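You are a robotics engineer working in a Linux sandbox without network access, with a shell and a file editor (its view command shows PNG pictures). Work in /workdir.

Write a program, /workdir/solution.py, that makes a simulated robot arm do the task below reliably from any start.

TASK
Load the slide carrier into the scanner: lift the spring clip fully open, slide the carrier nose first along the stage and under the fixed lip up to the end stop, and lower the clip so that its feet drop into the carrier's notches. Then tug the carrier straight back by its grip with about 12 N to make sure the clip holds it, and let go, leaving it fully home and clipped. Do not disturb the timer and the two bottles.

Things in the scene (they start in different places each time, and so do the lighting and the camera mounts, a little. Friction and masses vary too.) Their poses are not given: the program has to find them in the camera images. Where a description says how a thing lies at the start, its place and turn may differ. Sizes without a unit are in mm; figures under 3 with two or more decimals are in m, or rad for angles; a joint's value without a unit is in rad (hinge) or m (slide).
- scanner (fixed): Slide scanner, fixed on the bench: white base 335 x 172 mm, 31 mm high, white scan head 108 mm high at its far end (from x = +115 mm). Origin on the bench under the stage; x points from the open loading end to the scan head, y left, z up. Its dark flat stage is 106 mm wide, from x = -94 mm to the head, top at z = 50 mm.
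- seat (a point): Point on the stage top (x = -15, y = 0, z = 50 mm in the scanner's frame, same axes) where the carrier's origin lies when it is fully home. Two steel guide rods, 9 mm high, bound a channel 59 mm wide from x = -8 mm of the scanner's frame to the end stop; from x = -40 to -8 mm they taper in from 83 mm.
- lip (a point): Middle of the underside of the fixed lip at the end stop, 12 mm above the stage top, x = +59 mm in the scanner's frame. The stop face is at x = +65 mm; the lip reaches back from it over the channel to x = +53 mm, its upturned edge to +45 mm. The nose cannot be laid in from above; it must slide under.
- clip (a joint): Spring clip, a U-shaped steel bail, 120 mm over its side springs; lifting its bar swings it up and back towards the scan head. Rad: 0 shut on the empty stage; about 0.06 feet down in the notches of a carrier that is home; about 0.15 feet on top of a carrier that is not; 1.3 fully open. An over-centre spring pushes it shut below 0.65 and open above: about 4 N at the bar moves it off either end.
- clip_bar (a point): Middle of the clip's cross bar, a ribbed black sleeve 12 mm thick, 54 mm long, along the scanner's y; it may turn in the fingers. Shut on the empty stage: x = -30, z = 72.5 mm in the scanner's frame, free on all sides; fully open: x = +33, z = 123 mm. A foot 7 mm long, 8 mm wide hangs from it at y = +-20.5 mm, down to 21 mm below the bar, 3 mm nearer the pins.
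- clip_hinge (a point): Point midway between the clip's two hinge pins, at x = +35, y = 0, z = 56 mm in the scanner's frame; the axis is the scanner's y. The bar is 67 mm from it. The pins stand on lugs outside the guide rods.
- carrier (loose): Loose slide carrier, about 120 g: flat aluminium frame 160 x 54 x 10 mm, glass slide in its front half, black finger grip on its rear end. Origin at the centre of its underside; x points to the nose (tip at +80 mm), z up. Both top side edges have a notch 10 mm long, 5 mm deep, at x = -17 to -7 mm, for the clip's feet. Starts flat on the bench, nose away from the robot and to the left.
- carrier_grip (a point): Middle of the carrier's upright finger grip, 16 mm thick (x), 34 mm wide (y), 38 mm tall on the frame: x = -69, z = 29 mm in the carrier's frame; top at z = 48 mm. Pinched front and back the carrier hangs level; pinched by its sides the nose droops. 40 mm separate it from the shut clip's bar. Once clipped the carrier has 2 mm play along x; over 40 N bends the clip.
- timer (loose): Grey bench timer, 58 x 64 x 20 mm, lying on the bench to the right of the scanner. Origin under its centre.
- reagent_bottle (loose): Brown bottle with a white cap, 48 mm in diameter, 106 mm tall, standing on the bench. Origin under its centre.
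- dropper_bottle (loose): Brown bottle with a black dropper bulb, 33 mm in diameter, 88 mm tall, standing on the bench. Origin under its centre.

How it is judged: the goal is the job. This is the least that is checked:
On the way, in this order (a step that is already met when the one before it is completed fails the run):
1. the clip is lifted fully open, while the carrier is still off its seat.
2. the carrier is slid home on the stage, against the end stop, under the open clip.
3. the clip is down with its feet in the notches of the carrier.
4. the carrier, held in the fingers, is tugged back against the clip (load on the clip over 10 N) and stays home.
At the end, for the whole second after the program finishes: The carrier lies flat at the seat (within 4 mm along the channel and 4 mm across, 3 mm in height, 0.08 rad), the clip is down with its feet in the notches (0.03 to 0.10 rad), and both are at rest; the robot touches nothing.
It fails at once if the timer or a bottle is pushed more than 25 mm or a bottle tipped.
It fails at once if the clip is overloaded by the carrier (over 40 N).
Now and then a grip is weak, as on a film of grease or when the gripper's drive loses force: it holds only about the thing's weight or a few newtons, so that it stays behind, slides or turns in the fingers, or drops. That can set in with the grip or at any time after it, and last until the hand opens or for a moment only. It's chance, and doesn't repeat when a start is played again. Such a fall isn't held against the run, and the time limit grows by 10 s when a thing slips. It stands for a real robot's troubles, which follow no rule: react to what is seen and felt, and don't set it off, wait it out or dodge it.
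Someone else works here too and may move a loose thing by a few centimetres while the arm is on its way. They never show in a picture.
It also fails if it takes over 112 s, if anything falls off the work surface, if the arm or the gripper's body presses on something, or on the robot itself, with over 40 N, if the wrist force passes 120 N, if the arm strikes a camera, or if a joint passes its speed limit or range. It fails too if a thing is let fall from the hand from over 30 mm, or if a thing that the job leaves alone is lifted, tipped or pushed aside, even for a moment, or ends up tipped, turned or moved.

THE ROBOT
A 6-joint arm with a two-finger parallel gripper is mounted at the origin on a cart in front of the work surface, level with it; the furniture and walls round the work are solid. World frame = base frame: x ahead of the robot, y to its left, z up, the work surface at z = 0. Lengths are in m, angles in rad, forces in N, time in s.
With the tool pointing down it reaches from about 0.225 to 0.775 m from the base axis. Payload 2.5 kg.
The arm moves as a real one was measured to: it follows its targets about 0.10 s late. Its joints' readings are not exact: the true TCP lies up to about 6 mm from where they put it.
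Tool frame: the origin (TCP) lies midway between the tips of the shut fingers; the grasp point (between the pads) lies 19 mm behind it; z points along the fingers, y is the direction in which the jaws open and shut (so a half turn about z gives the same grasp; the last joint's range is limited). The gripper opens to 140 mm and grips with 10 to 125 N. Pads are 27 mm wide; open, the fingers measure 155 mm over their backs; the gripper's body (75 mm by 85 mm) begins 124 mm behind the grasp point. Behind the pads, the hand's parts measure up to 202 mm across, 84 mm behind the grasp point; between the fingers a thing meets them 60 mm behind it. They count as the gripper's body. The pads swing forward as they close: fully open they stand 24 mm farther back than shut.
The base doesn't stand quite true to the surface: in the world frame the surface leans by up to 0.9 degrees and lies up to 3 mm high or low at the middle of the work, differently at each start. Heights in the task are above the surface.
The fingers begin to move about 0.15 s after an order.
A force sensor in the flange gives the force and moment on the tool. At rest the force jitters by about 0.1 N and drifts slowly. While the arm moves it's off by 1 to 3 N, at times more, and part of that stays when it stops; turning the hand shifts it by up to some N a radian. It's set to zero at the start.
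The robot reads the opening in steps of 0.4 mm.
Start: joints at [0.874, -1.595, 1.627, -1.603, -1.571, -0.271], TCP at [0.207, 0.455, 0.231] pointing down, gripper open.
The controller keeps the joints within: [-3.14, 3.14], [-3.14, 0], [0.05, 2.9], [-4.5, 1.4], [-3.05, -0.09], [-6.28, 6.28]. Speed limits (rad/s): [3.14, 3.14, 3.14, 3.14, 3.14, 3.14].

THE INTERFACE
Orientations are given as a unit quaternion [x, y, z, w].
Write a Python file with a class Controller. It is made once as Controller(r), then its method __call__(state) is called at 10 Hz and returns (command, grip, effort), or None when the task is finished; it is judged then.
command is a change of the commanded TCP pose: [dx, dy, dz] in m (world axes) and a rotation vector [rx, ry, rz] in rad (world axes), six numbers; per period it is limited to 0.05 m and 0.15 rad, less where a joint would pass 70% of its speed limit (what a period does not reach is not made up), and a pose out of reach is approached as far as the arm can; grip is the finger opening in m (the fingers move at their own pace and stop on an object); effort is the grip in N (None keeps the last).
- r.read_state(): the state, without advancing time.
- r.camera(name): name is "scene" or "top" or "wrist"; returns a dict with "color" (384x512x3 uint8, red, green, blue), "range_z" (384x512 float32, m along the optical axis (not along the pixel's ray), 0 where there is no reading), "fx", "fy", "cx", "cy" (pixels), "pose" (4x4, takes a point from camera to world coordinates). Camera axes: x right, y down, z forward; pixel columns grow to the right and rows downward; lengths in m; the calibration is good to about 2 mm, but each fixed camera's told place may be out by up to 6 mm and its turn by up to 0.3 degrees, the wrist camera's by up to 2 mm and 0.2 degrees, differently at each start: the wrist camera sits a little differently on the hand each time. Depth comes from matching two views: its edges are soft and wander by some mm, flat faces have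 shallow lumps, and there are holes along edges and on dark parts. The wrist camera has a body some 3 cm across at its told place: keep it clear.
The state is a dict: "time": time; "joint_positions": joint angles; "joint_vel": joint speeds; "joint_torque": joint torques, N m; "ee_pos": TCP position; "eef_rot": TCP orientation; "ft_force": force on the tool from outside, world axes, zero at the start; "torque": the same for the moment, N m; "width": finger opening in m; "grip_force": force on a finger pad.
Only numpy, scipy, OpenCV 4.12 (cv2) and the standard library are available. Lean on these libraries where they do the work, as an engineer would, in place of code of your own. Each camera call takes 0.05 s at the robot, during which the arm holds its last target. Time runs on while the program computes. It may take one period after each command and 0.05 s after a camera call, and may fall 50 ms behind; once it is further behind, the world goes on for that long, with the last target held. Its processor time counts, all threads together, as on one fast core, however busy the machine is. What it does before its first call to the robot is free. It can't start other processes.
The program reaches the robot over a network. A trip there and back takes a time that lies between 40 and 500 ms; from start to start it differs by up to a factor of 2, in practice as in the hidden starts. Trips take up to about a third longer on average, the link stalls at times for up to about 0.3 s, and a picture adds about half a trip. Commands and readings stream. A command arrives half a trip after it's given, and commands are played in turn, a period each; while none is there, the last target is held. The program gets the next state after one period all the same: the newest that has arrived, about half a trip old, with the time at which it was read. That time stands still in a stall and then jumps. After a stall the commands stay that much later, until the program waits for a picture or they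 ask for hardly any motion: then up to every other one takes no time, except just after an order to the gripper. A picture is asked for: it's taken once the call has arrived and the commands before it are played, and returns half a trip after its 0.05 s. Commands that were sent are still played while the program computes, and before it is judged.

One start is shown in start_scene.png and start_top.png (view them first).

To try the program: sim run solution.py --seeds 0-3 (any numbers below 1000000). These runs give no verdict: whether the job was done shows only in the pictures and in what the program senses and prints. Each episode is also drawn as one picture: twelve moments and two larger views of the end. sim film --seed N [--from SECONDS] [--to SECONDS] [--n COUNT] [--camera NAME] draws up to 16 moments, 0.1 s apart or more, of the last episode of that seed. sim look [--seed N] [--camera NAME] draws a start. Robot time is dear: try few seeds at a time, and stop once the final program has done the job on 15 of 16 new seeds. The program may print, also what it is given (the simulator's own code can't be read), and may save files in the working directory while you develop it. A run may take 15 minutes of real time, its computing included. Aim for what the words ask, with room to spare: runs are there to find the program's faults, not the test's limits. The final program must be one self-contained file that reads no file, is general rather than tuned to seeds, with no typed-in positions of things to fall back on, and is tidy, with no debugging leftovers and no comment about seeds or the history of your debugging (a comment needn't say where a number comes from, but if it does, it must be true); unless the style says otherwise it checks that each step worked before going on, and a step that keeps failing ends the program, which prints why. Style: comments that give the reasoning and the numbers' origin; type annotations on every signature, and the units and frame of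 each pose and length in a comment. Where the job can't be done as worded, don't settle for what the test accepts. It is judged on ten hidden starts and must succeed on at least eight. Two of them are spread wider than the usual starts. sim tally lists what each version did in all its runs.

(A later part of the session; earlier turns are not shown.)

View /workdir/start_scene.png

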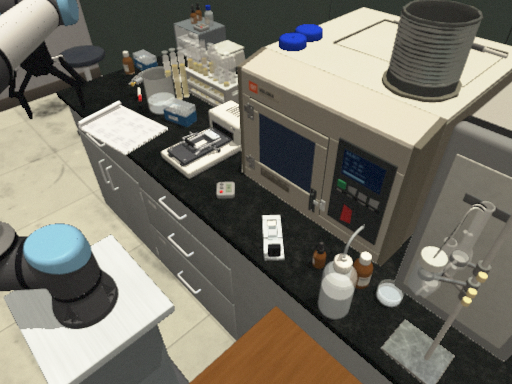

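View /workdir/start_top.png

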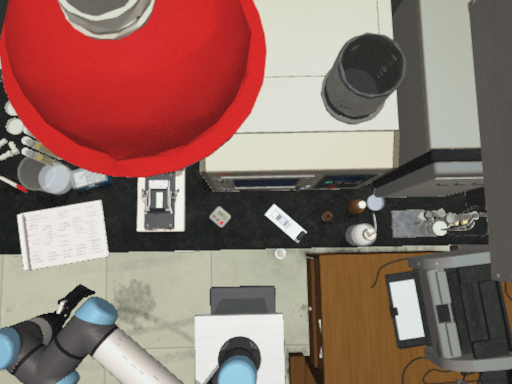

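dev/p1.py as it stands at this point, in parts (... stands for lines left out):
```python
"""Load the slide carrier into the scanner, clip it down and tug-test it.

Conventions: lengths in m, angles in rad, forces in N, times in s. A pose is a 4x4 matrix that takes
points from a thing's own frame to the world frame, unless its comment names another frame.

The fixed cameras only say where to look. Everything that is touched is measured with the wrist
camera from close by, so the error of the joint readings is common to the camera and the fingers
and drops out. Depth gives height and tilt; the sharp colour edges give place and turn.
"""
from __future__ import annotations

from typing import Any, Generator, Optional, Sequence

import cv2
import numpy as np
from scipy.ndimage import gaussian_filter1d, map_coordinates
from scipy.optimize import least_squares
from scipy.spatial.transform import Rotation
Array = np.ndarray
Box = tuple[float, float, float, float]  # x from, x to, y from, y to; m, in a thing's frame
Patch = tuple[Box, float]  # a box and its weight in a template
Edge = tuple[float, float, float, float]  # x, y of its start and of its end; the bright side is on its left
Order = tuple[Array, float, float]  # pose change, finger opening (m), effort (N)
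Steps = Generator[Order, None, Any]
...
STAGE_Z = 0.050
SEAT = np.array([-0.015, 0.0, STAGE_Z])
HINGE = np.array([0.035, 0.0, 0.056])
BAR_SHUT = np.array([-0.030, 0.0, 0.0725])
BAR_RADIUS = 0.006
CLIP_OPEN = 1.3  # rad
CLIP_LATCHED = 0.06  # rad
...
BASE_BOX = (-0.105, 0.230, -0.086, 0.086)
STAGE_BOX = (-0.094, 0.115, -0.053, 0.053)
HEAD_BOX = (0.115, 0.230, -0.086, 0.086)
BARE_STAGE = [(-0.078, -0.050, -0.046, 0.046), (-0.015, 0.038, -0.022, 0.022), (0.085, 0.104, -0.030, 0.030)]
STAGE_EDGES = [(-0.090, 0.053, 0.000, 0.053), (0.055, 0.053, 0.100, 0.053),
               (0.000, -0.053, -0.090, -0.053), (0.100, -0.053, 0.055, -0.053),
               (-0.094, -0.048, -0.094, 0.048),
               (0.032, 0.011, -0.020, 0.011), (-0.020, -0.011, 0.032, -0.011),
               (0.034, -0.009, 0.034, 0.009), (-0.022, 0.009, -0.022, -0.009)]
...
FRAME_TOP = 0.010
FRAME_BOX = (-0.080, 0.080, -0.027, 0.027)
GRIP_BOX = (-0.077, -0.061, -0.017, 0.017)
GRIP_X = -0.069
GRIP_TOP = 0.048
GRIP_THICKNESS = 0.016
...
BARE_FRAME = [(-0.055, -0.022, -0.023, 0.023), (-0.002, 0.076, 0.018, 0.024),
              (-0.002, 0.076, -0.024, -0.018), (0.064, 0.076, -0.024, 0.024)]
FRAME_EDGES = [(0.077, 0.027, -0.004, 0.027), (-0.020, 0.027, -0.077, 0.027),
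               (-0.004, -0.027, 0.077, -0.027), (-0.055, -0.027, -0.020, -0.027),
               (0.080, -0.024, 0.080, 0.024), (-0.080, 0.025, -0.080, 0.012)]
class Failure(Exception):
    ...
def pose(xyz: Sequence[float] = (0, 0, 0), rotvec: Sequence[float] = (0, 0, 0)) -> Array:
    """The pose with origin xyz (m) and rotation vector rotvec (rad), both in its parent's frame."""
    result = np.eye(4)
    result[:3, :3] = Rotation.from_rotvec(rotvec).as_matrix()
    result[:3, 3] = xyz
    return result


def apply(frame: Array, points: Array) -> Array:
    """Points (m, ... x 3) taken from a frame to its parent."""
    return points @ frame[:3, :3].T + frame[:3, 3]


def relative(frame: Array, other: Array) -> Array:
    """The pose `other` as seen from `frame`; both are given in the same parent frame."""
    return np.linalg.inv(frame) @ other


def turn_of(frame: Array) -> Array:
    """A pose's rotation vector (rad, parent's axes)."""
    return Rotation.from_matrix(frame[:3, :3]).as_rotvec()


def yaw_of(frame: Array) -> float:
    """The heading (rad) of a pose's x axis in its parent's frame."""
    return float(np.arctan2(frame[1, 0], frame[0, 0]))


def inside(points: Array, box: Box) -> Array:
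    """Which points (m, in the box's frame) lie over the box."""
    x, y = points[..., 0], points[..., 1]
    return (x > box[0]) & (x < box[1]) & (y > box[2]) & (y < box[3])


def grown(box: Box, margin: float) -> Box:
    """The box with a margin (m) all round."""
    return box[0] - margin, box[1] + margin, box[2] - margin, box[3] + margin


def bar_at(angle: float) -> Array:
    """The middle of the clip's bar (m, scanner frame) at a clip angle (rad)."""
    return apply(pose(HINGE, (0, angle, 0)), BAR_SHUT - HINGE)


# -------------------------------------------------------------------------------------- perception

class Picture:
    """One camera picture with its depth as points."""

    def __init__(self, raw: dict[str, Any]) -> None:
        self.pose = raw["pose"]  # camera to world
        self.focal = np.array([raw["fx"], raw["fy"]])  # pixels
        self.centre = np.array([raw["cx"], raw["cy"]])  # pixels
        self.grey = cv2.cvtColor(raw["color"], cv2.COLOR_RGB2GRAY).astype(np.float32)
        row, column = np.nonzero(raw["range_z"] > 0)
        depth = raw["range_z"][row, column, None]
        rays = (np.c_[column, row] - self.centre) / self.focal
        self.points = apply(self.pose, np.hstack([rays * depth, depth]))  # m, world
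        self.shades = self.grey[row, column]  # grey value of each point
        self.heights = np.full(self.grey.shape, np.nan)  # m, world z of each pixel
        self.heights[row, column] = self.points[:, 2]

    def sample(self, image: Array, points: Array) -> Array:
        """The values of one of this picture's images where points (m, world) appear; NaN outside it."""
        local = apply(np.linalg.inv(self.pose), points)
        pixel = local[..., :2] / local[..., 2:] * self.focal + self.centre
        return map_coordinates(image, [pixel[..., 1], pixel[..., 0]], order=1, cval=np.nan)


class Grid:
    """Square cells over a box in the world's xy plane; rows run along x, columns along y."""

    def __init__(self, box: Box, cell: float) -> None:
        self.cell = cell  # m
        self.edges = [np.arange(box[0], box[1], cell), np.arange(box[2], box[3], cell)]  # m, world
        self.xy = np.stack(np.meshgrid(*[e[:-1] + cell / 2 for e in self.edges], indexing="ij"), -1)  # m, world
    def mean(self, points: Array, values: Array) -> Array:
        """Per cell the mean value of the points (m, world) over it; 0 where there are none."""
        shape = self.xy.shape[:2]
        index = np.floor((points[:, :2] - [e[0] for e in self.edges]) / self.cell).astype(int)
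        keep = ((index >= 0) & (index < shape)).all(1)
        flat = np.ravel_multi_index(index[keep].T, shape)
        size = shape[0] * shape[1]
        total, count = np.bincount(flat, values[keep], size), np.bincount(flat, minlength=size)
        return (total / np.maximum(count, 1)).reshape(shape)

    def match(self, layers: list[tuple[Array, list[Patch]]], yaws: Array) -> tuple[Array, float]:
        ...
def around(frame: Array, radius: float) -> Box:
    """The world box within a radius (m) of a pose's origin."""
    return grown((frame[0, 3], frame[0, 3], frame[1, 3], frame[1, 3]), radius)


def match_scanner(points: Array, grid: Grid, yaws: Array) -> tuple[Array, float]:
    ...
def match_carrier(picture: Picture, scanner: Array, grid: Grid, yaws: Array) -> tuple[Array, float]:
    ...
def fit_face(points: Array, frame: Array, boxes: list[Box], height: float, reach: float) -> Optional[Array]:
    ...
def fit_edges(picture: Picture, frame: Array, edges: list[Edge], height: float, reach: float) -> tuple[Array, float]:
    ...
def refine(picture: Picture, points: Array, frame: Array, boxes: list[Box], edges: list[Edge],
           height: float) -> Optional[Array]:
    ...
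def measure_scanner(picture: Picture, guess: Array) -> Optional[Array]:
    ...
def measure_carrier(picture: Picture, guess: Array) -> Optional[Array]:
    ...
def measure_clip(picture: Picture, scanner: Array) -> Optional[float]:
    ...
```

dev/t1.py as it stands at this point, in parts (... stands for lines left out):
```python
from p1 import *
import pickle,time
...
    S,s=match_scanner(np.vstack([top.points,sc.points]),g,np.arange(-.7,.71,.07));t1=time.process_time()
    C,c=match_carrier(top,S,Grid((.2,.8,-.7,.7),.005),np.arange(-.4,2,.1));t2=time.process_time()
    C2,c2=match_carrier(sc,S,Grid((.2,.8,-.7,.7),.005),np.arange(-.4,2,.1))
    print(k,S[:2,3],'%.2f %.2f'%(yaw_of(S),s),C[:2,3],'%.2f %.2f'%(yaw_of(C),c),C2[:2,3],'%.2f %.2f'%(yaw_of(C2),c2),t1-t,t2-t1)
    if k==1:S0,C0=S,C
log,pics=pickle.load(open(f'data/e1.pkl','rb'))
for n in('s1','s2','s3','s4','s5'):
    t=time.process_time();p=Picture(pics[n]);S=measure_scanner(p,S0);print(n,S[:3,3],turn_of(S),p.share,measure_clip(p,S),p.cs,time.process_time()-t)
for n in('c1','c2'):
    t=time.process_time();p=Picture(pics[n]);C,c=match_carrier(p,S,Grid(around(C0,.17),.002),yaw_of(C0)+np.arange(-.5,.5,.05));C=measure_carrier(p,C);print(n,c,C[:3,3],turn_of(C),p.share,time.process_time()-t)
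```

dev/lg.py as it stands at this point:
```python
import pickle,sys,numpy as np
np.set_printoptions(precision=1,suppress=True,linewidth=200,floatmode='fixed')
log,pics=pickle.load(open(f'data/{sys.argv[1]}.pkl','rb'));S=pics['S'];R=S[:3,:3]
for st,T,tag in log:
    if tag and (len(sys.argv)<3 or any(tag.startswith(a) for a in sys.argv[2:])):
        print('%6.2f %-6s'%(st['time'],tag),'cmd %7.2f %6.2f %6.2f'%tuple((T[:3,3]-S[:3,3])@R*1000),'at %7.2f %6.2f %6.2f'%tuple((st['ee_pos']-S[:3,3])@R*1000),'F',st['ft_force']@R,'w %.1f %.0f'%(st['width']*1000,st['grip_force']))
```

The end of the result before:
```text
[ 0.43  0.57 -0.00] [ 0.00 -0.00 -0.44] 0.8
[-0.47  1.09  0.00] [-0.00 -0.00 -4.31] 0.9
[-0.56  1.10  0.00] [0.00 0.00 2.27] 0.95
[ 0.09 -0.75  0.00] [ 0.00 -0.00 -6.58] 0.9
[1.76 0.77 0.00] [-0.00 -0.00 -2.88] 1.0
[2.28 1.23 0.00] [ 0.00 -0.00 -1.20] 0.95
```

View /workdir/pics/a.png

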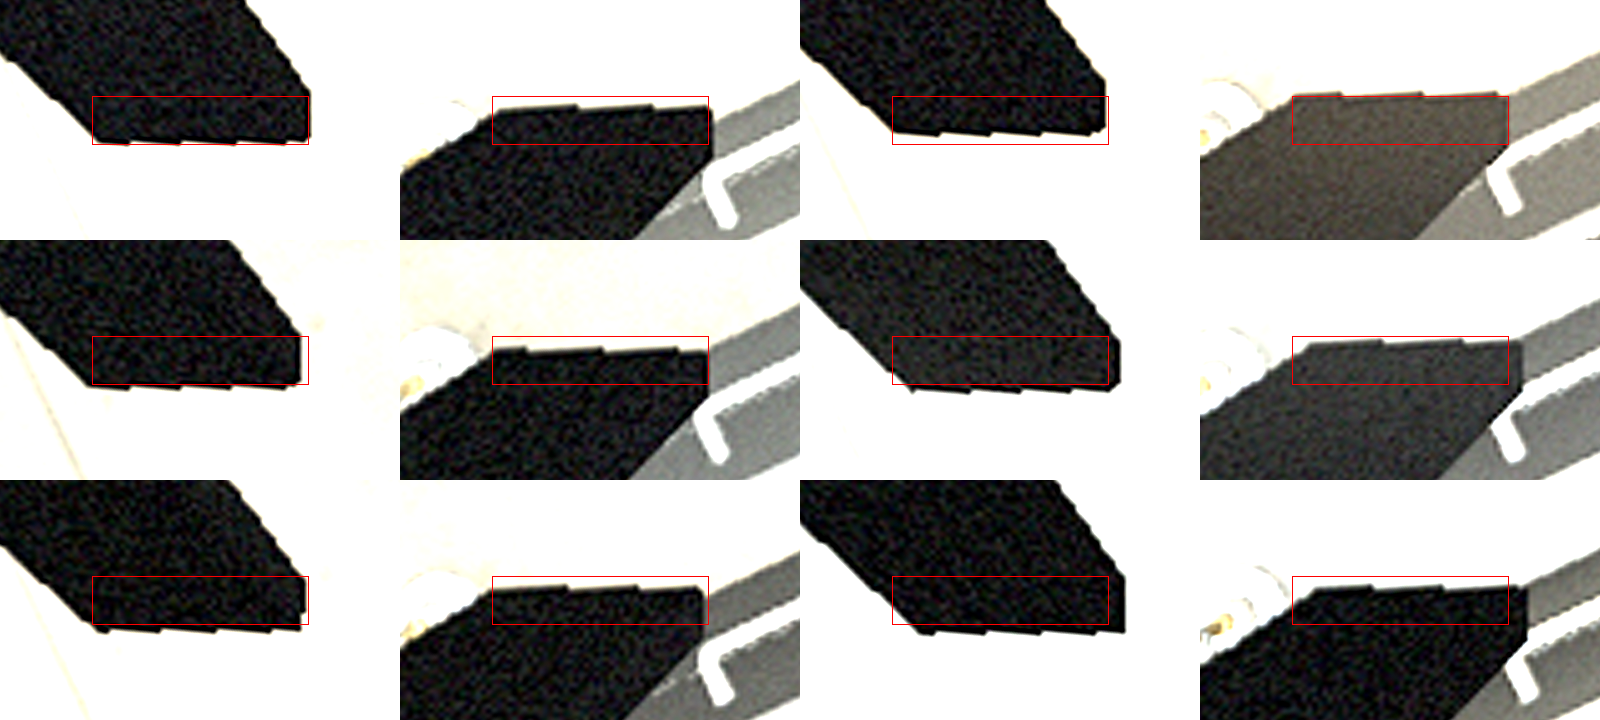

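```bash
cd /workdir; cat > solution.py <<'E'
"""Load the slide carrier into the scanner, clip it down and tug-test it.

Conventions: lengths in m, angles in rad, forces in N, times in s. A pose is a 4x4 matrix that takes
points from a thing's own frame to the world frame, unless its comment names another frame.

The fixed cameras only say where to look. Whatever is touched is first measured with the wrist
camera from close by, so that the error of the joint readings is common to the camera and the
fingers and drops out. Depth gives height and tilt; the sharp colour edges give place and turn.

A reading may show a command's effect up to a second after it was given. So contacts are planned
from the pictures, the last millimetres are crept, and forces are judged with the arm at rest.
"""
from __future__ import annotations

from dataclasses import dataclass
from typing import Any, Callable, Generator, Optional, Sequence

import cv2
import numpy as np
from scipy.ndimage import gaussian_filter1d, map_coordinates
from scipy.optimize import least_squares
from scipy.spatial.transform import Rotation

Array = np.ndarray
Box = tuple[float, float, float, float]  # x from, x to, y from, y to; m, in a thing's frame
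Patch = tuple[Box, float]  # a box and its weight in a template
Edge = tuple[float, float, float, float]  # x, y of its start and of its end (m); the brighter side is on its left
Order = tuple[Array, float, float]  # change of pose (m and rad, world axes), finger opening (m), effort (N)
Steps = Generator[Order, None, Any]  # a piece of the job, which yields one order a period


@dataclass(frozen=True)
class Face:
    """A flat face by which a thing is located; lengths in m, in the thing's frame."""
    height: float  # z of the face
    bare: list[Box]  # where nothing stands on it or is sunk into it
    edges: list[Edge]
    bright: bool  # whether the face itself is the brighter side of its edges


# The scanner; m, scanner frame. From the task's description, but for the ends of the base, the bare
# parts of the stage and its white window, which were measured in wrist pictures.
BASE_BOX = (-0.105, 0.230, -0.086, 0.086)
BASE_TOP = 0.031
STAGE_BOX = (-0.094, 0.115, -0.053, 0.053)
HEAD_BOX = (0.115, 0.230, -0.086, 0.086)
STAGE = Face(0.050,
             [(-0.078, -0.050, -0.046, 0.046), (-0.015, 0.038, -0.022, 0.022), (0.085, 0.104, -0.030, 0.030)],
             [(-0.090, 0.053, 0.000, 0.053), (0.055, 0.053, 0.100, 0.053),  # left side, around the clip's spring
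              (0.000, -0.053, -0.090, -0.053), (0.100, -0.053, 0.055, -0.053),  # right side
              (-0.094, -0.048, -0.094, 0.048),  # loading end
              (0.032, 0.011, -0.020, 0.011), (-0.020, -0.011, 0.032, -0.011),  # window
              (0.034, -0.009, 0.034, 0.009), (-0.022, 0.009, -0.022, -0.009)],
             bright=False)
SEAT = np.array([-0.015, 0.0, STAGE.height])
HINGE = np.array([0.035, 0.0, 0.056])
BAR_SHUT = np.array([-0.030, 0.0, 0.0725])
BAR_RADIUS = 0.006
CLIP_OPEN = 1.3  # rad
CLIP_LATCHED = (0.025, 0.105)  # rad: about halfway from 0.06 to an empty stage's 0, and to 0.15 on top of the carrier
# Where the carrier is laid on the stage: its weight is over the stage and its nose (x = 0.015) is
# clear of the open clip's arms (x = 0.03) and of the lip (x = 0.045).
LANDING = np.array([-0.065, 0.0, STAGE.height])

# The carrier; m, carrier frame. From the task's description, but for the slide's recess and the
# green bands on the slide, which were measured in wrist pictures.
FRAME_BOX = (-0.080, 0.080, -0.027, 0.027)
GRIP_BOX = (-0.077, -0.061, -0.017, 0.017)
GRIP_TOP = 0.048
GRIP_THICKNESS = 0.016
FRAME = Face(0.010,
             [(-0.055, -0.022, -0.023, 0.023), (-0.002, 0.076, 0.017, 0.024),
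              (-0.002, 0.076, -0.024, -0.017), (0.064, 0.076, -0.024, 0.024)],
             [(0.077, 0.027, -0.004, 0.027), (-0.020, 0.027, -0.077, 0.027),  # left side, around the notch
              (-0.004, -0.027, 0.077, -0.027), (-0.055, -0.027, -0.020, -0.027),  # right side
              (0.080, -0.024, 0.080, 0.024), (-0.080, 0.025, -0.080, 0.012),  # nose and tail
              (-0.004, 0.0135, 0.038, 0.0135),  # recess
              (0.0025, 0.010, 0.0025, -0.008), (0.0245, -0.008, 0.0245, 0.010), (0.039, 0.010, 0.039, -0.008)],  # bands
             bright=True)
NOSE = np.array([0.080, 0.0, 0.0])
PINCH = np.array([-0.069, 0.0, 0.016])  # TCP on the grip: as deep as leaves 6 mm between fingertip and frame

# The hand. The tips of the fully open fingers, m, tool frame: 27 mm wide, 140 mm apart, 24 mm behind the TCP.
FINGERTIPS = Face(-0.024, [],
                  [(-0.010, -0.070, 0.0135, -0.070), (0.0135, -0.071, 0.0135, -0.0755),
                   (0.0135, 0.070, -0.010, 0.070), (0.0135, 0.0755, 0.0135, 0.071)],
                  bright=False)
# The tool's axes in the frame of what it holds: pointing down, the jaws along x, the camera on the
# left, which is the side away from the bottles.
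UPRIGHT = np.array([[0, 1, 0, 0], [1, 0, 0, 0], [0, 0, -1, 0], [0, 0, 0, 1]], float)
NARROW = 0.032  # m, an opening at which a finger fits the 40 mm between the grip and the shut bar
WIDE = 0.045  # m, the opening round the free carrier's grip
BAR_EFFORT = 18.0  # N, several times the 4 N that the clip needs
CARRIER_EFFORT = 35.0  # N, well above the tug
CLEAR_Z = 0.150  # m, world: the TCP's height for travel, above the open clip (0.129) and the bottles (0.106)
REACH_BOX = (0.20, 0.95, -0.70, 0.70)  # m, world: what the arm reaches ahead of it, and the scanner's length beyond
PERIOD = 0.1  # s
STIFFNESS = 9000.0  # N/m, of arm and fingers together, measured against the stage and the end stop
TUG = 13.8  # N at the wrist: 12 N on the clip, and an allowance for the friction of the stage
ATTEMPTS = 4


class Setback(Exception):
    """A step didn't work, but may be tried again."""


class Failure(Exception):
    """The job can't be finished."""


# ---------------------------------------------------------------------------------------- geometry

def pose(xyz: Sequence[float] = (0, 0, 0), rotvec: Sequence[float] = (0, 0, 0)) -> Array:
    """The pose with origin xyz (m) and rotation vector rotvec (rad), both in its parent's frame."""
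    result = np.eye(4)
    result[:3, :3] = Rotation.from_rotvec(rotvec).as_matrix()
    result[:3, 3] = xyz
    return result


def apply(frame: Array, points: Array) -> Array:
    """Points (m, ... x 3) taken from a frame to its parent."""
    return points @ frame[:3, :3].T + frame[:3, 3]


def relative(frame: Array, other: Array) -> Array:
    """The pose `other` as seen from `frame`; both are given in the same parent frame."""
    return np.linalg.inv(frame) @ other


def turn_of(frame: Array) -> Array:
    """A pose's rotation vector (rad, parent's axes)."""
    return Rotation.from_matrix(frame[:3, :3]).as_rotvec()


def yaw_of(frame: Array) -> float:
    """The heading (rad) of a pose's x axis in its parent's frame."""
    return float(np.arctan2(frame[1, 0], frame[0, 0]))


def is_near(frame: Array, other: Array, distance: float | Sequence[float], angle: float) -> bool:
    """Whether two poses agree within a distance (m, along each of the first one's axes) and an angle (rad)."""
    gap = relative(frame, other)
    return bool((np.abs(gap[:3, 3]) < distance).all() and np.linalg.norm(turn_of(gap)) < angle)


def inside(points: Array, box: Box) -> Array:
    """Which points (m, in the box's frame) lie over the box."""
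    x, y = points[..., 0], points[..., 1]
    return (x > box[0]) & (x < box[1]) & (y > box[2]) & (y < box[3])


def grown(box: Box, margin: float) -> Box:
    """The box with a margin (m) all round."""
    return box[0] - margin, box[1] + margin, box[2] - margin, box[3] + margin


def around(frame: Array, radius: float) -> Box:
    """The world box within a radius (m) of a pose's origin."""
    return grown((frame[0, 3], frame[0, 3], frame[1, 3], frame[1, 3]), radius)


def bar_at(angle: float) -> Array:
    """The middle of the clip's bar (m, scanner frame) at a clip angle (rad)."""
    return apply(pose(HINGE, (0, angle, 0)), BAR_SHUT - HINGE)


def hand_at(frame: Array, point: Sequence[float]) -> Array:
    """The pose of the hand when it stands upright in a frame with its TCP at a point (m, that frame)."""
    return frame @ pose(point) @ UPRIGHT


def ease(duration: float) -> Array:
    """Per period, the share of a move of some duration (s) that starts and ends at rest. Peak speed: 1.5 x the mean."""
    time = np.linspace(0, 1, int(np.ceil(duration / PERIOD)) + 2)[1:]
    return time * time * (3 - 2 * time)


def line(start: Array, end: Array, speed: float) -> list[Array]:
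    """Poses, one a period, straight from start to end within a speed (m/s), 1 m/s^2 and 1 rad/s."""
    gap = relative(start, end)
    length, turn = np.linalg.norm(gap[:3, 3]), turn_of(gap)
    duration = max(1.5 * length / speed, np.sqrt(6 * length), 1.5 * np.linalg.norm(turn))
    return [start @ pose(share * gap[:3, 3], share * turn) for share in ease(duration)]


# -------------------------------------------------------------------------------------- perception

class Picture:
    """One camera picture with its depth as points."""

    def __init__(self, raw: dict[str, Any], camera: Optional[Array] = None) -> None:
        """camera: the camera's pose, where it is known better than the picture tells it."""
        self.pose = raw["pose"] if camera is None else camera  # camera to world
        self.focal = np.array([raw["fx"], raw["fy"]])  # pixels
        self.centre = np.array([raw["cx"], raw["cy"]])  # pixels
        self.grey = cv2.cvtColor(raw["color"], cv2.COLOR_RGB2GRAY).astype(np.float32)
        row, column = np.nonzero(raw["range_z"] > 0)
        depth = raw["range_z"][row, column, None]
        rays = (np.c_[column, row] - self.centre) / self.focal
        self.points = apply(self.pose, np.hstack([rays * depth, depth]))  # m, world
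        self.shades = self.grey[row, column]  # the grey value of each point

    def shade_at(self, points: Array) -> Array:
        """The grey values where points (m, world) appear; NaN outside the picture."""
        local = apply(np.linalg.inv(self.pose), points)
        pixel = local[..., :2] / local[..., 2:] * self.focal + self.centre
        return map_coordinates(self.grey, [pixel[..., 1], pixel[..., 0]], order=1, cval=np.nan)


class Grid:
    """Square cells over a box in the world's xy plane; rows run along x, columns along y."""

    def __init__(self, box: Box, cell: float) -> None:
        self.cell = cell  # m
        self.corner = np.array([box[0], box[2]])  # m, world
        self.shape = (int((box[1] - box[0]) / cell), int((box[3] - box[2]) / cell))

    def mean(self, points: Array, values: Array) -> Array:
        """Per cell the mean value of the points (m, world) over it; 0 where there are none."""
        index = np.floor((points[:, :2] - self.corner) / self.cell).astype(int)
        keep = ((index >= 0) & (index < self.shape)).all(1)
        flat, size = np.ravel_multi_index(index[keep].T, self.shape), np.prod(self.shape)
        total, count = np.bincount(flat, values[keep], size), np.bincount(flat, minlength=size)
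        return (total / np.maximum(count, 1)).reshape(self.shape).astype(np.float32)

    def match(self, layers: list[tuple[Array, list[Patch]]], yaws: Array) -> Optional[Array]:
        """Slide templates over their maps, at each of some yaws (rad). Later patches cover earlier ones.

        Returns the best pose, at world z = 0, or None if it scores under 0.4 of a perfect match.
        """
        reach = max(np.hypot(np.abs(box[:2]).max(), np.abs(box[2:]).max()) for _, t in layers for box, _ in t)
        axis = np.arange(-int(reach / self.cell), int(reach / self.cell) + 1) * self.cell
        offsets = np.stack(np.meshgrid(axis, axis, indexing="ij"), -1)
        best, best_score = None, 0.4
        for yaw in yaws:
            local = offsets @ pose(rotvec=(0, 0, yaw))[:2, :2]
            score, weight = 0.0, 0.0
            for values, template in layers:
                kernel = np.zeros(local.shape[:2], np.float32)
                for box, value in template:
                    kernel[inside(local, box)] = value
                score += cv2.filter2D(values, -1, kernel, borderType=cv2.BORDER_CONSTANT)
                weight += np.abs(kernel).sum()
            peak = np.unravel_index(np.argmax(score), self.shape)
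            if score[peak] / weight > best_score:
                best = pose((*(self.corner + np.add(peak, 0.5) * self.cell), 0), (0, 0, yaw))
                best_score = score[peak] / weight
        return best


def match_scanner(points: Array, grid: Grid, yaws: Array) -> Optional[Array]:
    """The scanner's rough pose, from its three steps of height in points (m, world)."""
    points = points[(points[:, 2] > -0.02) & (points[:, 2] < 0.12)]  # neither the floor nor what hangs above it
    levels = ((0.020, [(grown(BASE_BOX, 0.025), -2), (BASE_BOX, 1)]),  # each height (m) lies between two steps
              (0.042, [(grown(BASE_BOX, 0.010), -1), (STAGE_BOX, 1), (HEAD_BOX, 1)]),
              (0.088, [(BASE_BOX, -1), (HEAD_BOX, 1)]))
    return grid.match([(grid.mean(points, np.sign(points[:, 2] - z)), template) for z, template in levels], yaws)


def match_carrier(picture: Picture, scanner: Array, grid: Grid, yaws: Array) -> Optional[Array]:
    """The carrier's rough pose: a bright plate with a dark grip at one end, on the bench, the scanner or in the hand."""
    low = (picture.points[:, 2] > -0.02) & (picture.points[:, 2] < 0.115)
    points = picture.points[low]
    bright = np.clip((picture.shades[low] - 85) / 25, -1, 1)  # grey values: bench 35, frame 120 in shadow, else over 200
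    local = apply(np.linalg.inv(scanner), points)
    for box, top in ((BASE_BOX, BASE_TOP), (STAGE_BOX, STAGE.height), (HEAD_BOX, np.inf)):
        bright[inside(local, grown(box, 0.004)) & (np.abs(local[:, 2] - BASE_TOP) < top - BASE_TOP + 0.004)] = -1
    found = grid.match([(grid.mean(points, bright), [(grown(FRAME_BOX, 0.012), -1), (FRAME_BOX, 1), (GRIP_BOX, -2)])], yaws)
    if found is None:
        return None
    plate = points[(bright > 0) & inside(apply(np.linalg.inv(found), points), FRAME_BOX)]
    return found @ pose((0, 0, np.median(plate[:, 2]) - FRAME.height)) if len(plate) else None


def fit_plane(points: Array, frame: Array, face: Face, reach: float, turn: bool) -> Optional[Array]:
    """The pose raised, and tilted if `turn`, so that its face lies in the points (m, world) within reach (m) of it."""
    local = apply(np.linalg.inv(frame), points)
    local = local[np.abs(local[:, 2] - face.height) < reach]
    local = local[np.any([inside(local, box) for box in face.bare], 0)]
    if len(local) < 150:
        return None
    design, rise = np.c_[local[:, :2] * turn, np.ones(len(local))], local[:, 2] - face.height
    residual = rise - np.median(rise)
    for _ in range(12):  # Cauchy weights at the depth's noise, about 1 mm
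        weight = 1 / np.hypot(1, residual / 0.001)
        plane = np.linalg.lstsq(design * weight[:, None], rise * weight, rcond=None)[0]
        residual = rise - design @ plane
    tilt = np.arctan([plane[1], -plane[0], 0])
    return frame @ pose((0, 0, face.height + plane[2]), tilt) @ pose((0, 0, -face.height))


def fit_edges(picture: Picture, frame: Array, face: Face, reach: float, turn: bool) -> tuple[Array, float]:
    """The pose slid, and turned if `turn`, so that its face's edges lie on the picture's within reach (m) of them.

    Also returns the share of the outline that then fits within 0.8 mm, which is about a pixel.
    """
    spots, normals = [], []  # m, the thing's frame; the normals point off the face
    sign = -1 if face.bright else 1
    for x0, y0, x1, y1 in face.edges:
        length = np.hypot(x1 - x0, y1 - y0)
        count = int(length / 0.0015) + 1
        spots.append(np.linspace((x0, y0, face.height), (x1, y1, face.height), count))
        normals.append(np.tile(sign * np.array([y0 - y1, x1 - x0, 0]) / length, (count, 1)))
    spots, normals = np.vstack(spots), np.vstack(normals)
    across = np.arange(-reach, reach, 0.0002)
    profiles = picture.shade_at(apply(frame, spots[:, None] + across[:, None] * normals[:, None]))
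    slopes = sign * np.nan_to_num(gaussian_filter1d(profiles, 2.0, axis=1, order=1, mode="nearest"))
    # Going off the face, its own edge is the first clear step; side walls and shadows make further
    # ones. A slope of 2 is a step of about 15 grey levels, several times the noise.
    clear = slopes > np.maximum(2.0, 0.22 * slopes.max(1, keepdims=True))
    peaks = clear[:, :-1] & (slopes[:, :-1] >= slopes[:, 1:])
    found = peaks.any(1)
    if found.sum() < 20:
        return frame, 0.0
    shift = across[peaks.argmax(1)][found]
    design = np.c_[normals[:, :2], np.cross(spots, normals)[:, 2] * turn][found]
    fit = least_squares(lambda move: design @ move - shift, np.zeros(3), jac=lambda _: design,
                        loss="cauchy", f_scale=reach / 4, x_scale=[1, 1, 15], gtol=1e-12)
    share = np.sum(np.abs(fit.fun) < 0.0008) / len(spots)
    return frame @ pose((*fit.x[:2], 0), (0, 0, fit.x[2] * turn)), float(share)


def refine(picture: Picture, frame: Optional[Array], face: Face, passes: Sequence[tuple[float, float]],
           least_share: float, turn: bool = True) -> Optional[Array]:
    """A rough pose made exact by one of its faces; None unless the least share of the outline fits.

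    Each pass gives its reach (m) for the plane and for the edges.
    """
    if frame is None:
        return None
    points = picture.points[inside(picture.points, around(frame, 0.12))]
    share = 0.0
    for plane_reach, edge_reach in passes:
        frame = fit_plane(points, frame, face, plane_reach, turn)
        if frame is None:
            return None
        frame, share = fit_edges(picture, frame, face, edge_reach, turn)
    return frame if share > least_share else None


def find_scanner(picture: Picture, guess: Array) -> Optional[Array]:
    """The scanner's pose from a wrist picture of its empty stage and a guess from the fixed cameras."""
    rough = match_scanner(picture.points[::3], Grid(around(guess, 0.20), 0.004),
                          yaw_of(guess) + np.linspace(-0.12, 0.12, 9))
    return refine(picture, rough, STAGE, ((0.015, 0.009), (0.004, 0.005), (0.003, 0.002)), 0.6)


def track_scanner(picture: Picture, scanner: Array) -> Array:
    """The scanner's pose as it seems from this picture's place; the one given if too little of it shows.

    Through the errors of the joint readings it seems to move by about 2 mm for each 100 mm of travel.
    """
    seen = refine(picture, scanner, STAGE, ((0.005, 0.005), (0.003, 0.002)), 0.2, turn=False)
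    return scanner if seen is None else seen


def find_carrier(picture: Picture, scanner: Array, guess: Array, spread: float) -> Optional[Array]:
    """The carrier's pose from a wrist picture. It may lie tilted, 80 mm from the guess and turned by a spread (rad)."""
    rough = match_carrier(picture, scanner, Grid(around(guess, 0.17), 0.0025),
                          yaw_of(guess) + np.arange(-spread, spread, 0.06))
    return refine(picture, rough, FRAME, ((0.040, 0.008), (0.005, 0.005), (0.003, 0.003), (0.003, 0.002)), 0.45)


def track_carrier(picture: Picture, scanner: Array, guess: Array) -> Optional[Array]:
    """The carrier's pose from a wrist picture, when it should be at the guess."""
    seen = refine(picture, guess, FRAME, ((0.005, 0.005), (0.003, 0.003), (0.003, 0.002)), 0.5)
    return find_carrier(picture, scanner, guess, 0.5) if seen is None else seen


def measure_clip(picture: Picture, scanner: Array) -> Optional[float]:
    """The clip's angle (rad): the one at which the near side of the bar's black sleeve meets the most depth points."""
    local = apply(np.linalg.inv(scanner), picture.points[picture.shades < 70])
    local = local[(np.abs(local[:, 1]) < 0.024) & (local[:, 2] > 0.068)][:, ::2]  # m, the scanner's x and z
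    local = local[np.abs(np.linalg.norm(local - HINGE[::2], axis=1) - np.linalg.norm(BAR_SHUT - HINGE)) < 0.010]
    eye = relative(scanner, picture.pose)[:3:2, 3]
    angles = np.arange(-0.06, CLIP_OPEN + 0.1, 0.005)
    scores = []
    for angle in angles:
        bar = bar_at(angle)[::2]
        spokes = local - bar
        misfit = np.linalg.norm(spokes, axis=1) - BAR_RADIUS
        scores.append(np.exp(-(misfit / 0.0015) ** 2)[spokes @ (eye - bar) > 0].sum())
    return float(angles[np.argmax(scores)]) if max(scores) > 80 else None  # a clear view scores about 500


# ------------------------------------------------------------------------------------------ motion

class Arm:
    """Moves, grips and looks. It keeps the commanded pose, since orders are changes to that."""

    def __init__(self, robot: Any) -> None:
        self.robot = robot
        self.state = robot.read_state()
        self.target = self.reading()  # commanded pose of the hand
        self.opening = self.state["width"]  # m
        self.effort = BAR_EFFORT  # N
        self.correction = np.eye(4)  # true pose of the wrist camera in the frame of its told pose

    def reading(self) -> Array:
        """The hand's pose in the newest state."""
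        return pose(self.state["ee_pos"], Rotation.from_quat(self.state["eef_rot"]).as_rotvec())

    def force(self) -> Array:
        """The newest force on the tool (N, world axes). Its zero wanders by several N, so only changes count."""
        return self.state["ft_force"]

    def calibrate(self) -> None:
        """Shift the wrist camera so that it sees the open fingertips where they are.

        Its mount is out by up to 2 mm, and the pads clear the clip's feet by only 3 mm.
        """
        picture, hand = Picture(self.robot.camera("wrist")), self.reading()
        seen, share = fit_edges(picture, hand, FINGERTIPS, 0.005, turn=False)
        if share > 0.4:
            self.correction = relative(picture.pose, pose(hand[:3, 3] - seen[:3, 3]) @ picture.pose)

    def order(self, target: Array) -> Order:
        """The order that takes the commanded pose to a target pose."""
        change = np.r_[target[:3, 3] - self.target[:3, 3], turn_of(target @ np.linalg.inv(self.target))]
        self.target = target
        return change, self.opening, self.effort

    def hold(self, periods: int) -> Steps:
        """Stay in place."""
        for _ in range(periods):
            yield self.order(self.target)

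    def follow(self, path: list[Array], stop: Callable[[], bool] = lambda: False, limit: float = 30.0) -> Steps:
        """Go through poses, one a period; returns whether the end was reached before stop() held.

        If the force changes by more than the limit (N), backs out to where that was felt and raises a Setback.
        """
        zero = self.force()
        for target in path:
            if np.linalg.norm(self.force() - zero) > limit:
                for back in line(self.target, self.reading(), 0.3):
                    yield self.order(back)
                raise Setback("the hand ran into something")
            if stop():
                return False
            yield self.order(target)
        return True

    def move(self, target: Array, speed: float = 0.35) -> Steps:
        """Go straight to a pose within a speed (m/s)."""
        yield from self.follow(line(self.target, target, speed))

    def shift(self, offset: Array, speed: float = 0.35) -> Steps:
        """Go by an offset (m, world axes) within a speed (m/s)."""
        yield from self.move(pose(offset) @ self.target, speed)

    def rise(self, height: float) -> Steps:
        """Go straight up until the TCP is at least at a height (m, world)."""
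        if self.target[2, 3] < height - 0.002:
            yield from self.shift(np.array([0, 0, height - self.target[2, 3]]))

    def creep(self, offset: Array, speed: float, stop: Callable[[], bool]) -> Steps:
        """Go by at most an offset (m, world axes) at a steady speed (m/s), until stop() holds."""
        count = int(np.linalg.norm(offset) / speed / PERIOD) + 1
        yield from self.follow([pose(offset * i / count) @ self.target for i in range(1, count + 1)], stop)

    def rest(self) -> Steps:
        """Wait until the state shows the arm at rest after all orders so far; returns the raw wrist picture.

        A picture is only taken once the orders before it are played, so this holds at any delay.
        """
        yield from self.hold(3)  # the arm follows about 0.1 s late, and idle periods may be skipped
        raw = self.robot.camera("wrist")
        self.state = self.robot.read_state()
        return raw

    def look(self) -> Steps:
        """Come to rest and return a wrist picture."""
        raw = yield from self.rest()
        return Picture(raw, raw["pose"] @ self.correction)

    def holds(self, thickness: float) -> bool:
        """Whether the fingers press with about their effort on something of a thickness (m)."""
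        return abs(self.state["width"] - thickness) < 0.004 and self.state["grip_force"] > 0.5 * self.effort

    def pinch(self, thickness: float, effort: float, name: str) -> Steps:
        """Close the fingers with an effort (N) on something of a thickness (m)."""
        yield from self.hold(1)
        self.opening, self.effort = 0.0, effort
        for _ in range(20):  # 2 s: the fingers' 0.4 s, the longest trip and a stall, with room to spare
            yield from self.hold(1)
            if self.holds(thickness):
                return
        raise Setback(f"the fingers got no firm hold of the {name}")

    def release(self, opening: float) -> Steps:
        """Open the fingers to an opening (m) and wait for them."""
        self.opening = opening
        for _ in range(20):
            if self.state["width"] > opening - 0.006:
                return
            yield from self.hold(1)
        raise Failure("the fingers don't open")


# --------------------------------------------------------------------------------------------- job

class Controller:
    """The job, step by step. Each step checks its result and is tried again if that is bad."""

    def __init__(self, r: Any) -> None:
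        self.robot = r
        self.arm = Arm(r)
        self.scanner = np.eye(4)  # its pose as measured from above the shut bar
        self.carrier = np.eye(4)  # its last known pose
        self.clip = 0.0  # rad, its last known angle
        self.clip_frame = np.eye(4)  # the scanner's pose as it seems from above the bar at that angle
        self.steps = self.run()

    def __call__(self, state: dict[str, Any]) -> Optional[Order]:
        self.arm.state = state
        return next(self.steps, None)

    def run(self) -> Steps:
        """The whole job."""
        try:
            self.survey()
            yield from self.attempt(self.locate_scanner)
            for _ in range(ATTEMPTS):
                yield from self.attempt(self.open_clip)
                yield from self.attempt(self.load_carrier)
                yield from self.attempt(self.shut_clip)
                if self.latched() and (yield from self.attempt(self.tug)):
                    print("Done: the carrier is home and clipped, and it held the tug.")
                    return
                print(f"The clip, at {self.clip:.2f} rad, doesn't hold the carrier at its seat: loading it again.")
            raise Failure("the clip never held the carrier")
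        except Failure as failure:
            print(f"Stopped: {failure}.")

    def attempt(self, step: Callable[[], Steps]) -> Steps:
        """Run a step until it works and return its result. After a setback the hand lets go, so that it grips afresh."""
        for _ in range(ATTEMPTS):
            try:
                return (yield from step())
            except Setback as setback:
                print(f"{self.arm.state['time']:.1f} s, {step.__name__}: {setback}.")
                yield from self.arm.release(NARROW)
        raise Failure(f"{step.__name__} didn't work in {ATTEMPTS} attempts")

    # Finding things

    def survey(self) -> None:
        """Place the scanner and the carrier to about 10 mm with the fixed cameras."""
        self.arm.calibrate()
        top, scene = Picture(self.robot.camera("top")), Picture(self.robot.camera("scene"))
        # The scanner's loading end faces the robot and the carrier's nose points away and to the left.
        scanner = match_scanner(np.vstack([top.points, scene.points]), Grid(REACH_BOX, 0.008), np.arange(-0.7, 0.71, 0.07))
        if scanner is None:
            raise Failure("the scanner isn't in the pictures")
        carrier = match_carrier(top, scanner, Grid(REACH_BOX, 0.005), np.arange(-0.2, 1.8, 0.1))
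        if carrier is None:
            raise Failure("the carrier isn't in the picture")
        self.scanner, self.carrier = scanner, carrier

    def locate_scanner(self) -> Steps:
        """Measure the scanner from above the shut bar, the fingers a little to the right to bare the stage."""
        self.arm.opening = NARROW
        yield from self.arm.move(hand_at(self.scanner, (BAR_SHUT[0], -0.020, 0.130)))
        picture = yield from self.arm.look()
        scanner = find_scanner(picture, self.scanner)
        if scanner is None:
            raise Setback("the stage isn't where the fixed cameras put it")
        self.scanner = scanner
        self.read_clip(picture)

    def read_clip(self, picture: Picture) -> None:
        """Measure the clip's angle in a picture."""
        self.clip_frame = track_scanner(picture, self.scanner)
        angle = measure_clip(picture, self.clip_frame)
        if angle is None:
            raise Setback("the clip's bar can't be seen")
        self.clip = angle

    def latched(self) -> bool:
        """Whether the clip was last seen with its feet in the notches."""
        return CLIP_LATCHED[0] < self.clip < CLIP_LATCHED[1]

    def go_over(self, target: Array) -> Steps:
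        """Rise clear of the clip and the bottles and go to a pose of the hand that is as high."""
        yield from self.arm.rise(min(CLEAR_Z, target[2, 3]))
        yield from self.arm.move(target)

    # The clip

    def view_clip(self, angle: float) -> Steps:
        """Look down on the clip from 30 mm over where its bar is at an angle (rad), or from the height of travel."""
        point = bar_at(angle)
        yield from self.go_over(hand_at(self.scanner, (point[0], 0, max(point[2] + 0.030, CLEAR_Z))))
        self.read_clip((yield from self.arm.look()))

    def take_bar(self, angle: float, depth: float) -> Steps:
        """Pinch the bar, which is at an angle (rad), between its feet, the fingertips a depth (m) below its middle."""
        arm = self.arm
        arm.opening = NARROW
        over = hand_at(self.clip_frame, bar_at(angle) + (0, 0, 0.030))
        if np.linalg.norm(arm.target[:2, 3] - over[:2, 3]) > 0.04:
            yield from self.go_over(pose((0, 0, max(0, CLEAR_Z - over[2, 3]))) @ over)
        if not is_near(arm.target, over, 0.005, 0.02):
            yield from arm.move(over)
        yield from arm.move(hand_at(self.clip_frame, bar_at(angle) - (0, 0, depth)), 0.07)
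        yield from arm.pinch(2 * BAR_RADIUS, BAR_EFFORT, "bar")

    def open_clip(self) -> Steps:
        """Swing the clip fully open."""
        arm = self.arm
        if self.clip < CLIP_OPEN - 0.06:
            start = max(self.clip, 0.0)
            # The fingertips stay 6 mm above the stage, or above a carrier that lies under the clip.
            floor = STAGE.height + FRAME.height * (start > CLIP_LATCHED[0])
            depth = min(0.016, bar_at(start)[2] - floor - 0.006)
            yield from self.take_bar(start, depth)
            for angle in start + (CLIP_OPEN - start) * ease(2.4):
                # The bar turns with the clip, so it rolls down the pad that pushes it by its radius per
                # rad. The hand rises as much until the spring takes over, or it would jam the bar
                # against the hinge. Once the bar can be pushed, the pinch eases to a loose fork, which
                # lets it roll and still keeps the spring from slamming it open.
                if angle > 0.35:
                    arm.opening = 2 * BAR_RADIUS + 0.003
                rolled = BAR_RADIUS * min(angle - start, 0.75)
                yield from arm.follow([hand_at(self.clip_frame, bar_at(angle) + (0, 0, rolled - depth))])
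            yield from arm.hold(1)
            yield from arm.release(NARROW)
        yield from self.view_clip(CLIP_OPEN)
        if self.clip < CLIP_OPEN - 0.06:
            raise Setback(f"the clip is at {self.clip:.2f} rad, not open")

    def shut_clip(self) -> Steps:
        """Lower the clip onto the carrier and look whether its feet went into the notches."""
        arm = self.arm
        if self.clip > 0.3:
            depth = 0.011  # m: the fingertips end 6 mm above the carrier
            start = CLIP_OPEN if self.clip > CLIP_OPEN - 0.06 else self.clip
            yield from self.take_bar(start, depth)
            # Stop just short of the notches' floor and let the spring do the rest.
            yield from arm.follow([hand_at(self.clip_frame, bar_at(angle) - (0, 0, depth))
                                   for angle in start + (0.08 - start) * ease(2.4)])
            yield from arm.hold(1)
            yield from arm.release(NARROW)
        yield from self.view_seat()
        if self.clip > 0.3:
            raise Setback(f"the clip is at {self.clip:.2f} rad, not down")

    def view_seat(self) -> Steps:
        """Measure the clip and the carrier from 20 mm over the seated carrier's grip; returns whether that is seated."""
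        yield from self.go_over(hand_at(self.scanner, SEAT + (PINCH[0], 0, GRIP_TOP + 0.020)))
        picture = yield from self.arm.look()
        self.read_clip(picture)
        seat = self.clip_frame @ pose(SEAT)
        carrier = track_carrier(picture, self.clip_frame, seat)
        if carrier is None:
            raise Setback("the carrier can't be seen on the stage")
        self.carrier = carrier
        return is_near(seat, carrier, 0.003, 0.06)

    # The carrier

    def in_channel(self) -> bool:
        """Whether the carrier was last seen flat on the stage, in line between the guide rods."""
        return is_near(self.scanner @ pose((LANDING + SEAT) / 2), self.carrier, (0.045, 0.006, 0.004), 0.07)

    def load_carrier(self) -> Steps:
        """Bring the carrier from wherever it lies to the end stop and let go of it."""
        yield from self.take_carrier()
        if not self.in_channel():
            yield from self.lift_carrier()
            yield from self.carry()
        yield from self.slide_home()
        yield from self.arm.release(NARROW)

    def take_carrier(self) -> Steps:
        """Find the carrier and pinch its grip front and back, so that it hangs level."""
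        arm = self.arm
        arm.opening = WIDE
        grip = apply(self.carrier, PINCH)
        yield from self.go_over(hand_at(pose((*grip[:2], 0), (0, 0, yaw_of(self.carrier))), (0, 0, CLEAR_Z)))
        picture = yield from arm.look()
        carrier = find_carrier(picture, self.scanner, self.carrier, 0.6)
        if carrier is None:
            carrier = find_carrier(picture, self.scanner, self.carrier, np.pi)
        # Someone may move it while the hand comes down, so look again from just over the grip until it stays put.
        for _ in range(ATTEMPTS):
            if carrier is None:
                raise Setback("the carrier can't be seen")
            if carrier[2, 2] < np.cos(0.6):
                raise Failure("the carrier leans too far to be picked up")
            self.carrier = carrier
            yield from arm.move(hand_at(carrier, (PINCH[0], 0, GRIP_TOP + 0.012)), 0.2)
            carrier = track_carrier((yield from arm.look()), self.scanner, carrier)
            if carrier is not None and is_near(self.carrier, carrier, 0.005, 0.05):
                self.carrier = carrier
                yield from arm.move(hand_at(carrier, PINCH), 0.07)
                yield from arm.pinch(GRIP_THICKNESS, CARRIER_EFFORT, "carrier's grip")
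                return
        raise Setback("the carrier doesn't stay put")

    def check_carrier(self, expected: Array) -> Steps:
        """Measure the carrier, which should be in the hand at a pose.

        Returns whether it is still held as it was, and the scanner's pose as it seems from here.
        """
        picture = yield from self.arm.look()
        carrier = track_carrier(picture, self.scanner, expected)
        self.carrier = expected if carrier is None else carrier
        if self.arm.state["width"] < GRIP_THICKNESS / 2:
            raise Setback("the carrier slipped out of the fingers")
        firm = carrier is not None and is_near(expected, carrier, 0.003, 0.04) and self.arm.holds(GRIP_THICKNESS)
        return firm, track_scanner(picture, self.scanner)

    def set_down(self, place: Array) -> Steps:
        """Lower a carrier that has slipped until its grip end is at a pose's, so that it can be gripped afresh."""
        foot = PINCH * (1, 1, 0)  # m, carrier frame: the underside below the grip
        path = line(self.arm.target, pose(apply(place, foot) - apply(self.carrier, foot)) @ self.arm.target, 0.04)
        zero = self.arm.force()
        self.carrier = place
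        yield from self.arm.follow(path, lambda: (self.arm.force() - zero)[2] > 8)
        raise Setback("the carrier slipped in the fingers and was set down")

    def lift_carrier(self) -> Steps:
        """Lift the carrier 45 mm, over twice the timer's height, and draw it back from what stands behind it."""
        place = self.carrier
        offset = np.array([-0.012, 0, np.clip(STAGE.height + 0.022 - place[2, 3], 0.020, 0.045)])  # m, world axes
        yield from self.arm.shift(offset, 0.12)
        firm, _ = yield from self.check_carrier(pose(offset) @ place)
        if not firm:
            yield from self.set_down(place)

    def carry(self) -> Steps:
        """Carry the carrier to its landing and lower it to just above the stage."""
        arm = self.arm
        in_hand = relative(arm.target, self.carrier)  # the carrier's pose in the tool frame
        # The way is planned for the nose, which passes closest to the furniture and to the open clip.
        nose = self.carrier @ pose(NOSE)
        over = self.scanner @ pose(LANDING + NOSE + (0, 0, 0.020))  # 11 mm above the guide rods
        stops = [nose, over]
        beside = apply(over, np.array([-0.010, BASE_BOX[2] - 0.045, 0]))  # m, world: clear of the scanner's right side
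        if nose[1, 3] < beside[1]:
            # Until it is beside the scanner the carrier keeps its heading, and its nose goes no further
            # ahead than where it lay: only that much of the bench is known to be free.
            stops.insert(1, pose((min(beside[0], nose[0, 3]), beside[1], beside[2]), (0, 0, yaw_of(nose))))
        path = [step @ pose(-NOSE) @ np.linalg.inv(in_hand)
                for start, end in zip(stops, stops[1:]) for step in line(start, end, 0.25)]
        if not (yield from arm.follow(path, lambda: arm.state["width"] < GRIP_THICKNESS / 2)):
            self.carrier = arm.reading() @ in_hand
            raise Setback("the carrier dropped on the way")
        firm, scanner = yield from self.check_carrier(arm.target @ in_hand)
        if not firm:
            yield from self.set_down(scanner @ pose(LANDING))
        low = scanner @ pose(LANDING + (0, 0, 0.0015))
        yield from arm.move(low @ relative(self.carrier, arm.target), 0.04)
        self.carrier = low

    def slide_home(self) -> Steps:
        """Slide the held carrier along the stage and under the lip until the end stop is felt."""
        arm = self.arm
        firm, scanner = yield from self.check_carrier(self.carrier)
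        if not (firm and self.in_channel()):
            raise Setback("the carrier isn't held in line on the stage")
        hand = relative(self.carrier, arm.target)  # the hand's pose in the carrier's frame
        start = relative(scanner, self.carrier)[0, 3]  # m, the scanner's x
        # At the seat the hand is about midway between here and where the scanner was first measured.
        ahead = pose((self.scanner[:3, 3] - scanner[:3, 3]) / 2) @ scanner
        on_stage = STAGE.height - 0.0001  # m: about 1 N on the stage keeps the nose under the lip
        yield from arm.move(scanner @ pose((start, 0, on_stage)) @ hand, 0.02)
        yield from arm.move(ahead @ pose((max(start, SEAT[0] - 0.003), 0, on_stage)) @ hand, 0.025)
        yield from self.push_home(arm.force(), 0.010)
        firm, scanner = yield from self.check_carrier(arm.reading() @ np.linalg.inv(hand))
        if not is_near(scanner @ pose(SEAT), self.carrier, (0.002, 0.0035, 0.002), 0.06):
            raise Setback("the carrier stopped short of its seat")

    def push_home(self, zero: Array, most: float) -> Steps:
        """Creep forward by at most a length (m) until the force is 7 N from its zero (N, world axes)."""
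        forward = self.scanner[:3, 0]
        # At 1.5 mm/s the force overshoots by under 15 N in a second's delay.
        yield from self.arm.creep(most * forward, 0.0015, lambda: (zero - self.arm.force()) @ forward > 7)

    def tug(self) -> Steps:
        """Tug the carrier back against the clip, push it home and let go; returns whether it is then seated and clipped."""
        arm = self.arm
        if not is_near(arm.target, hand_at(self.carrier, (PINCH[0], 0, GRIP_TOP + 0.020)), 0.01, 0.1):
            if not ((yield from self.view_seat()) and self.latched()):
                return False
        # Aim at the middle of the carrier's 2 mm of play, so that closing loads neither the stop nor the clip.
        grasp = hand_at(self.carrier, PINCH - (0.0005, 0, 0))
        yield from arm.move(grasp, 0.07)
        yield from arm.rest()
        zero, forward = arm.force(), self.scanner[:3, 0]
        yield from arm.pinch(GRIP_THICKNESS, CARRIER_EFFORT, "carrier's grip")

        def pull() -> float:
            """The force (N) with which the carrier holds the hand back."""
            return float((arm.force() - zero) @ forward)

        def room() -> float:
            """How much further (m) the hand may go back: the play, the arm's slack and its give at under 30 N."""
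            return 0.006 + float((arm.target[:3, 3] - grasp[:3, 3]) @ forward)

        # Creep through the play, stop early because of the delay, and make up the rest in steps, each felt at rest.
        yield from arm.creep(-0.004 * forward, 0.0013, lambda: pull() > 5 or not arm.holds(GRIP_THICKNESS))
        for _ in range(6):
            yield from arm.rest()
            if pull() > TUG - 0.7 or room() < 0.0001 or not arm.holds(GRIP_THICKNESS):
                break
            yield from arm.shift(-min((TUG + 0.5 - pull()) / STIFFNESS, room()) * forward)
        tugged, firm = pull(), arm.holds(GRIP_THICKNESS)
        yield from arm.move(grasp, 0.01)
        yield from arm.rest()
        yield from self.push_home(zero, 0.004)
        yield from arm.hold(2)
        yield from arm.release(NARROW)
        if not ((yield from self.view_seat()) and self.latched()):
            return False
        if tugged < TUG - 0.7 or not firm:
            raise Setback(f"the grip gave way in the tug, at {tugged:.1f} N")
        print(f"Tugged with {tugged:.1f} N.")
        return True
E
cat > dev/tail.py <<'E'

# ---- development logging
import pickle as _pk, sys as _sys, os as _os, zlib as _z
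_Base=Controller
_ev=[]
def _wrap(name,fmt):
    f=globals()[name]
    def g(*a,**k):
        r=f(*a,**k);_ev.append((name,fmt(r,a)));return r
    globals()[name]=g
_wrap('fit_edges',lambda r,a:round(r[1],2))
_wrap('measure_clip',lambda r,a:r)
class _R:
    def __init__(s,r,o): s.r=r;s.o=o
    def read_state(s): return s.r.read_state()
    def camera(s,n):
        c=s.r.camera(n);st=s.r.read_state();s.o.pics['%d'%len(s.o.pics)]=dict(c,st=st,tag=s.o.tag(True),name=n);_ev.append(('pic',(len(s.o.pics)-1,round(st['time'],1),s.o.tag(True))));return c
class Controller(_Base):
    def __init__(s,r):
        s.pics={};s.log=[];super().__init__(_R(r,s))
    def tag(s,running=False):
        n=[]
        if running:
            f=_sys._getframe()
            while f: n.insert(0,f.f_code.co_name);f=f.f_back
            n=n[n.index('run'):-2] if 'run' in n else n
        else:
            g=s.steps
            while g is not None and hasattr(g,'gi_code'): n.append(g.gi_code.co_name);g=g.gi_yieldfrom
        return '.'.join(x for x in n if x not in('run','attempt','follow','hold'))
    def __call__(s,st):
        o=super().__call__(st);s.log.append((dict(st),s.arm.target.copy(),s.tag()))
        if o is None or st['time']>110.5:
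            s.pics['S']=s.scanner;s.pics['ev']=_ev;s.pics['corr']=s.arm.correction
            key='%03d_%03d'%(round(s.scanner[0,3]*1000),round(s.scanner[1,3]*1000))
            _pk.dump((s.log,s.pics),open(f'data/r{key}.pkl','wb'))
            print('log r'+key,'yaw %.2f'%yaw_of(s.scanner),'corr',(s.arm.correction[:3,3]*1000).round(1),'lag %.2f'%(s.pics['1']['st']['time']-s.pics['0']['st']['time']))
            d=relative(s.clip_frame@pose(SEAT),s.carrier);print('end',(d[:3,3]*1000).round(1),turn_of(d).round(3),'clip',[None if v is None else round(v,3) for k,v in _ev if k=='measure_clip'])
            pk={};z=None
            for a,T,t in s.log:
                t=t.split('.');t=t[1] if t[0]=='load_carrier' and len(t)>1 else t[0]
                if t not in pk: pk[t]=0;z=a['ft_force']
                pk[t]=max(pk[t],round(float(np.linalg.norm(a['ft_force']-z))))
            print(pk)
        return o
E
cat > dev/go.sh <<'E'
cd /workdir; cat solution.py dev/tail.py > dev/run.py; sim run dev/run.py --seeds $1
E
cat > dev/ev.py <<'E'
import pickle,sys
log,pics=pickle.load(open(f'data/{sys.argv[1]}.pkl','rb'))
for k,v in pics['ev']:
    print('\n' if k=='pic' else '',v if k!='measure_clip' else 'clip %s'%v,end='')
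print()
E
sed -i "s/tag.startswith(a)/a in tag/; s/%-6s'%(st\['time'\],tag)/%-22s'%(st['time'],tag[-22:])/" dev/lg.py
sh dev/go.sh 0-1
```

```text
seed 0: ran (47.86 s, 1.94 s of it while the program computed)
  peaks (forces smoothed over 0.04 s; joint_speed as a share of its limit): {'wrist_N': 84.5, 'joint_speed': 0.45}
  printed:
    30.6 s, load_carrier: the carrier stopped short of its seat.
    32.8 s, load_carrier: the carrier can't be seen.
    38.0 s, load_carrier: the hand ran into something.
    45.9 s, load_carrier: the fingers got no firm hold of the carrier's grip.
    Stopped: load_carrier didn't work in 4 attempts.
    log r546_320 yaw -0.15 corr [-1.1 -0.5 -0.1] lag 0.33
    end [29.6 -4.1  3. ] [-0.098  0.004  3.108] clip [-0.01, 1.275]
    {'locate_scanner': 2, 'open_clip': 15, 'take_carrier': 79, 'lift_carrier': 4, 'carry': 7, 'slide_home': 13, 'release': 21, '': 0}
seed 1: ran (36.39 s, 2.36 s of it while the program computed)
  peaks (forces smoothed over 0.04 s; joint_speed as a share of its limit): {'wrist_N': 14.98, 'joint_speed': 0.36}
  printed:
    29.5 s, load_carrier: the carrier stopped short of its seat.
    31.8 s, load_carrier: the carrier can't be seen.
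    33.2 s, load_carrier: the carrier can't be seen.
    34.5 s, load_carrier: the carrier can't be seen.
    Stopped: load_carrier didn't work in 4 attempts.
    log r548_313 yaw 0.18 corr [ 0.8 -0.1 -0. ] lag 0.28
    end [-0.5  2.5 -1.2] [-0.     0.001  0.002] clip [-0.01, 1.265]
    {'locate_scanner': 4, 'open_clip': 12, 'take_carrier': 16, 'lift_carrier': 5, 'carry': 3, 'slide_home': 14, 'release': 15, '': 0}
seed 0 drawn, picture: /workdir/pics/film_10_0.png
seed 1 drawn, picture: /workdir/pics/film_10_1.png
2 run
```

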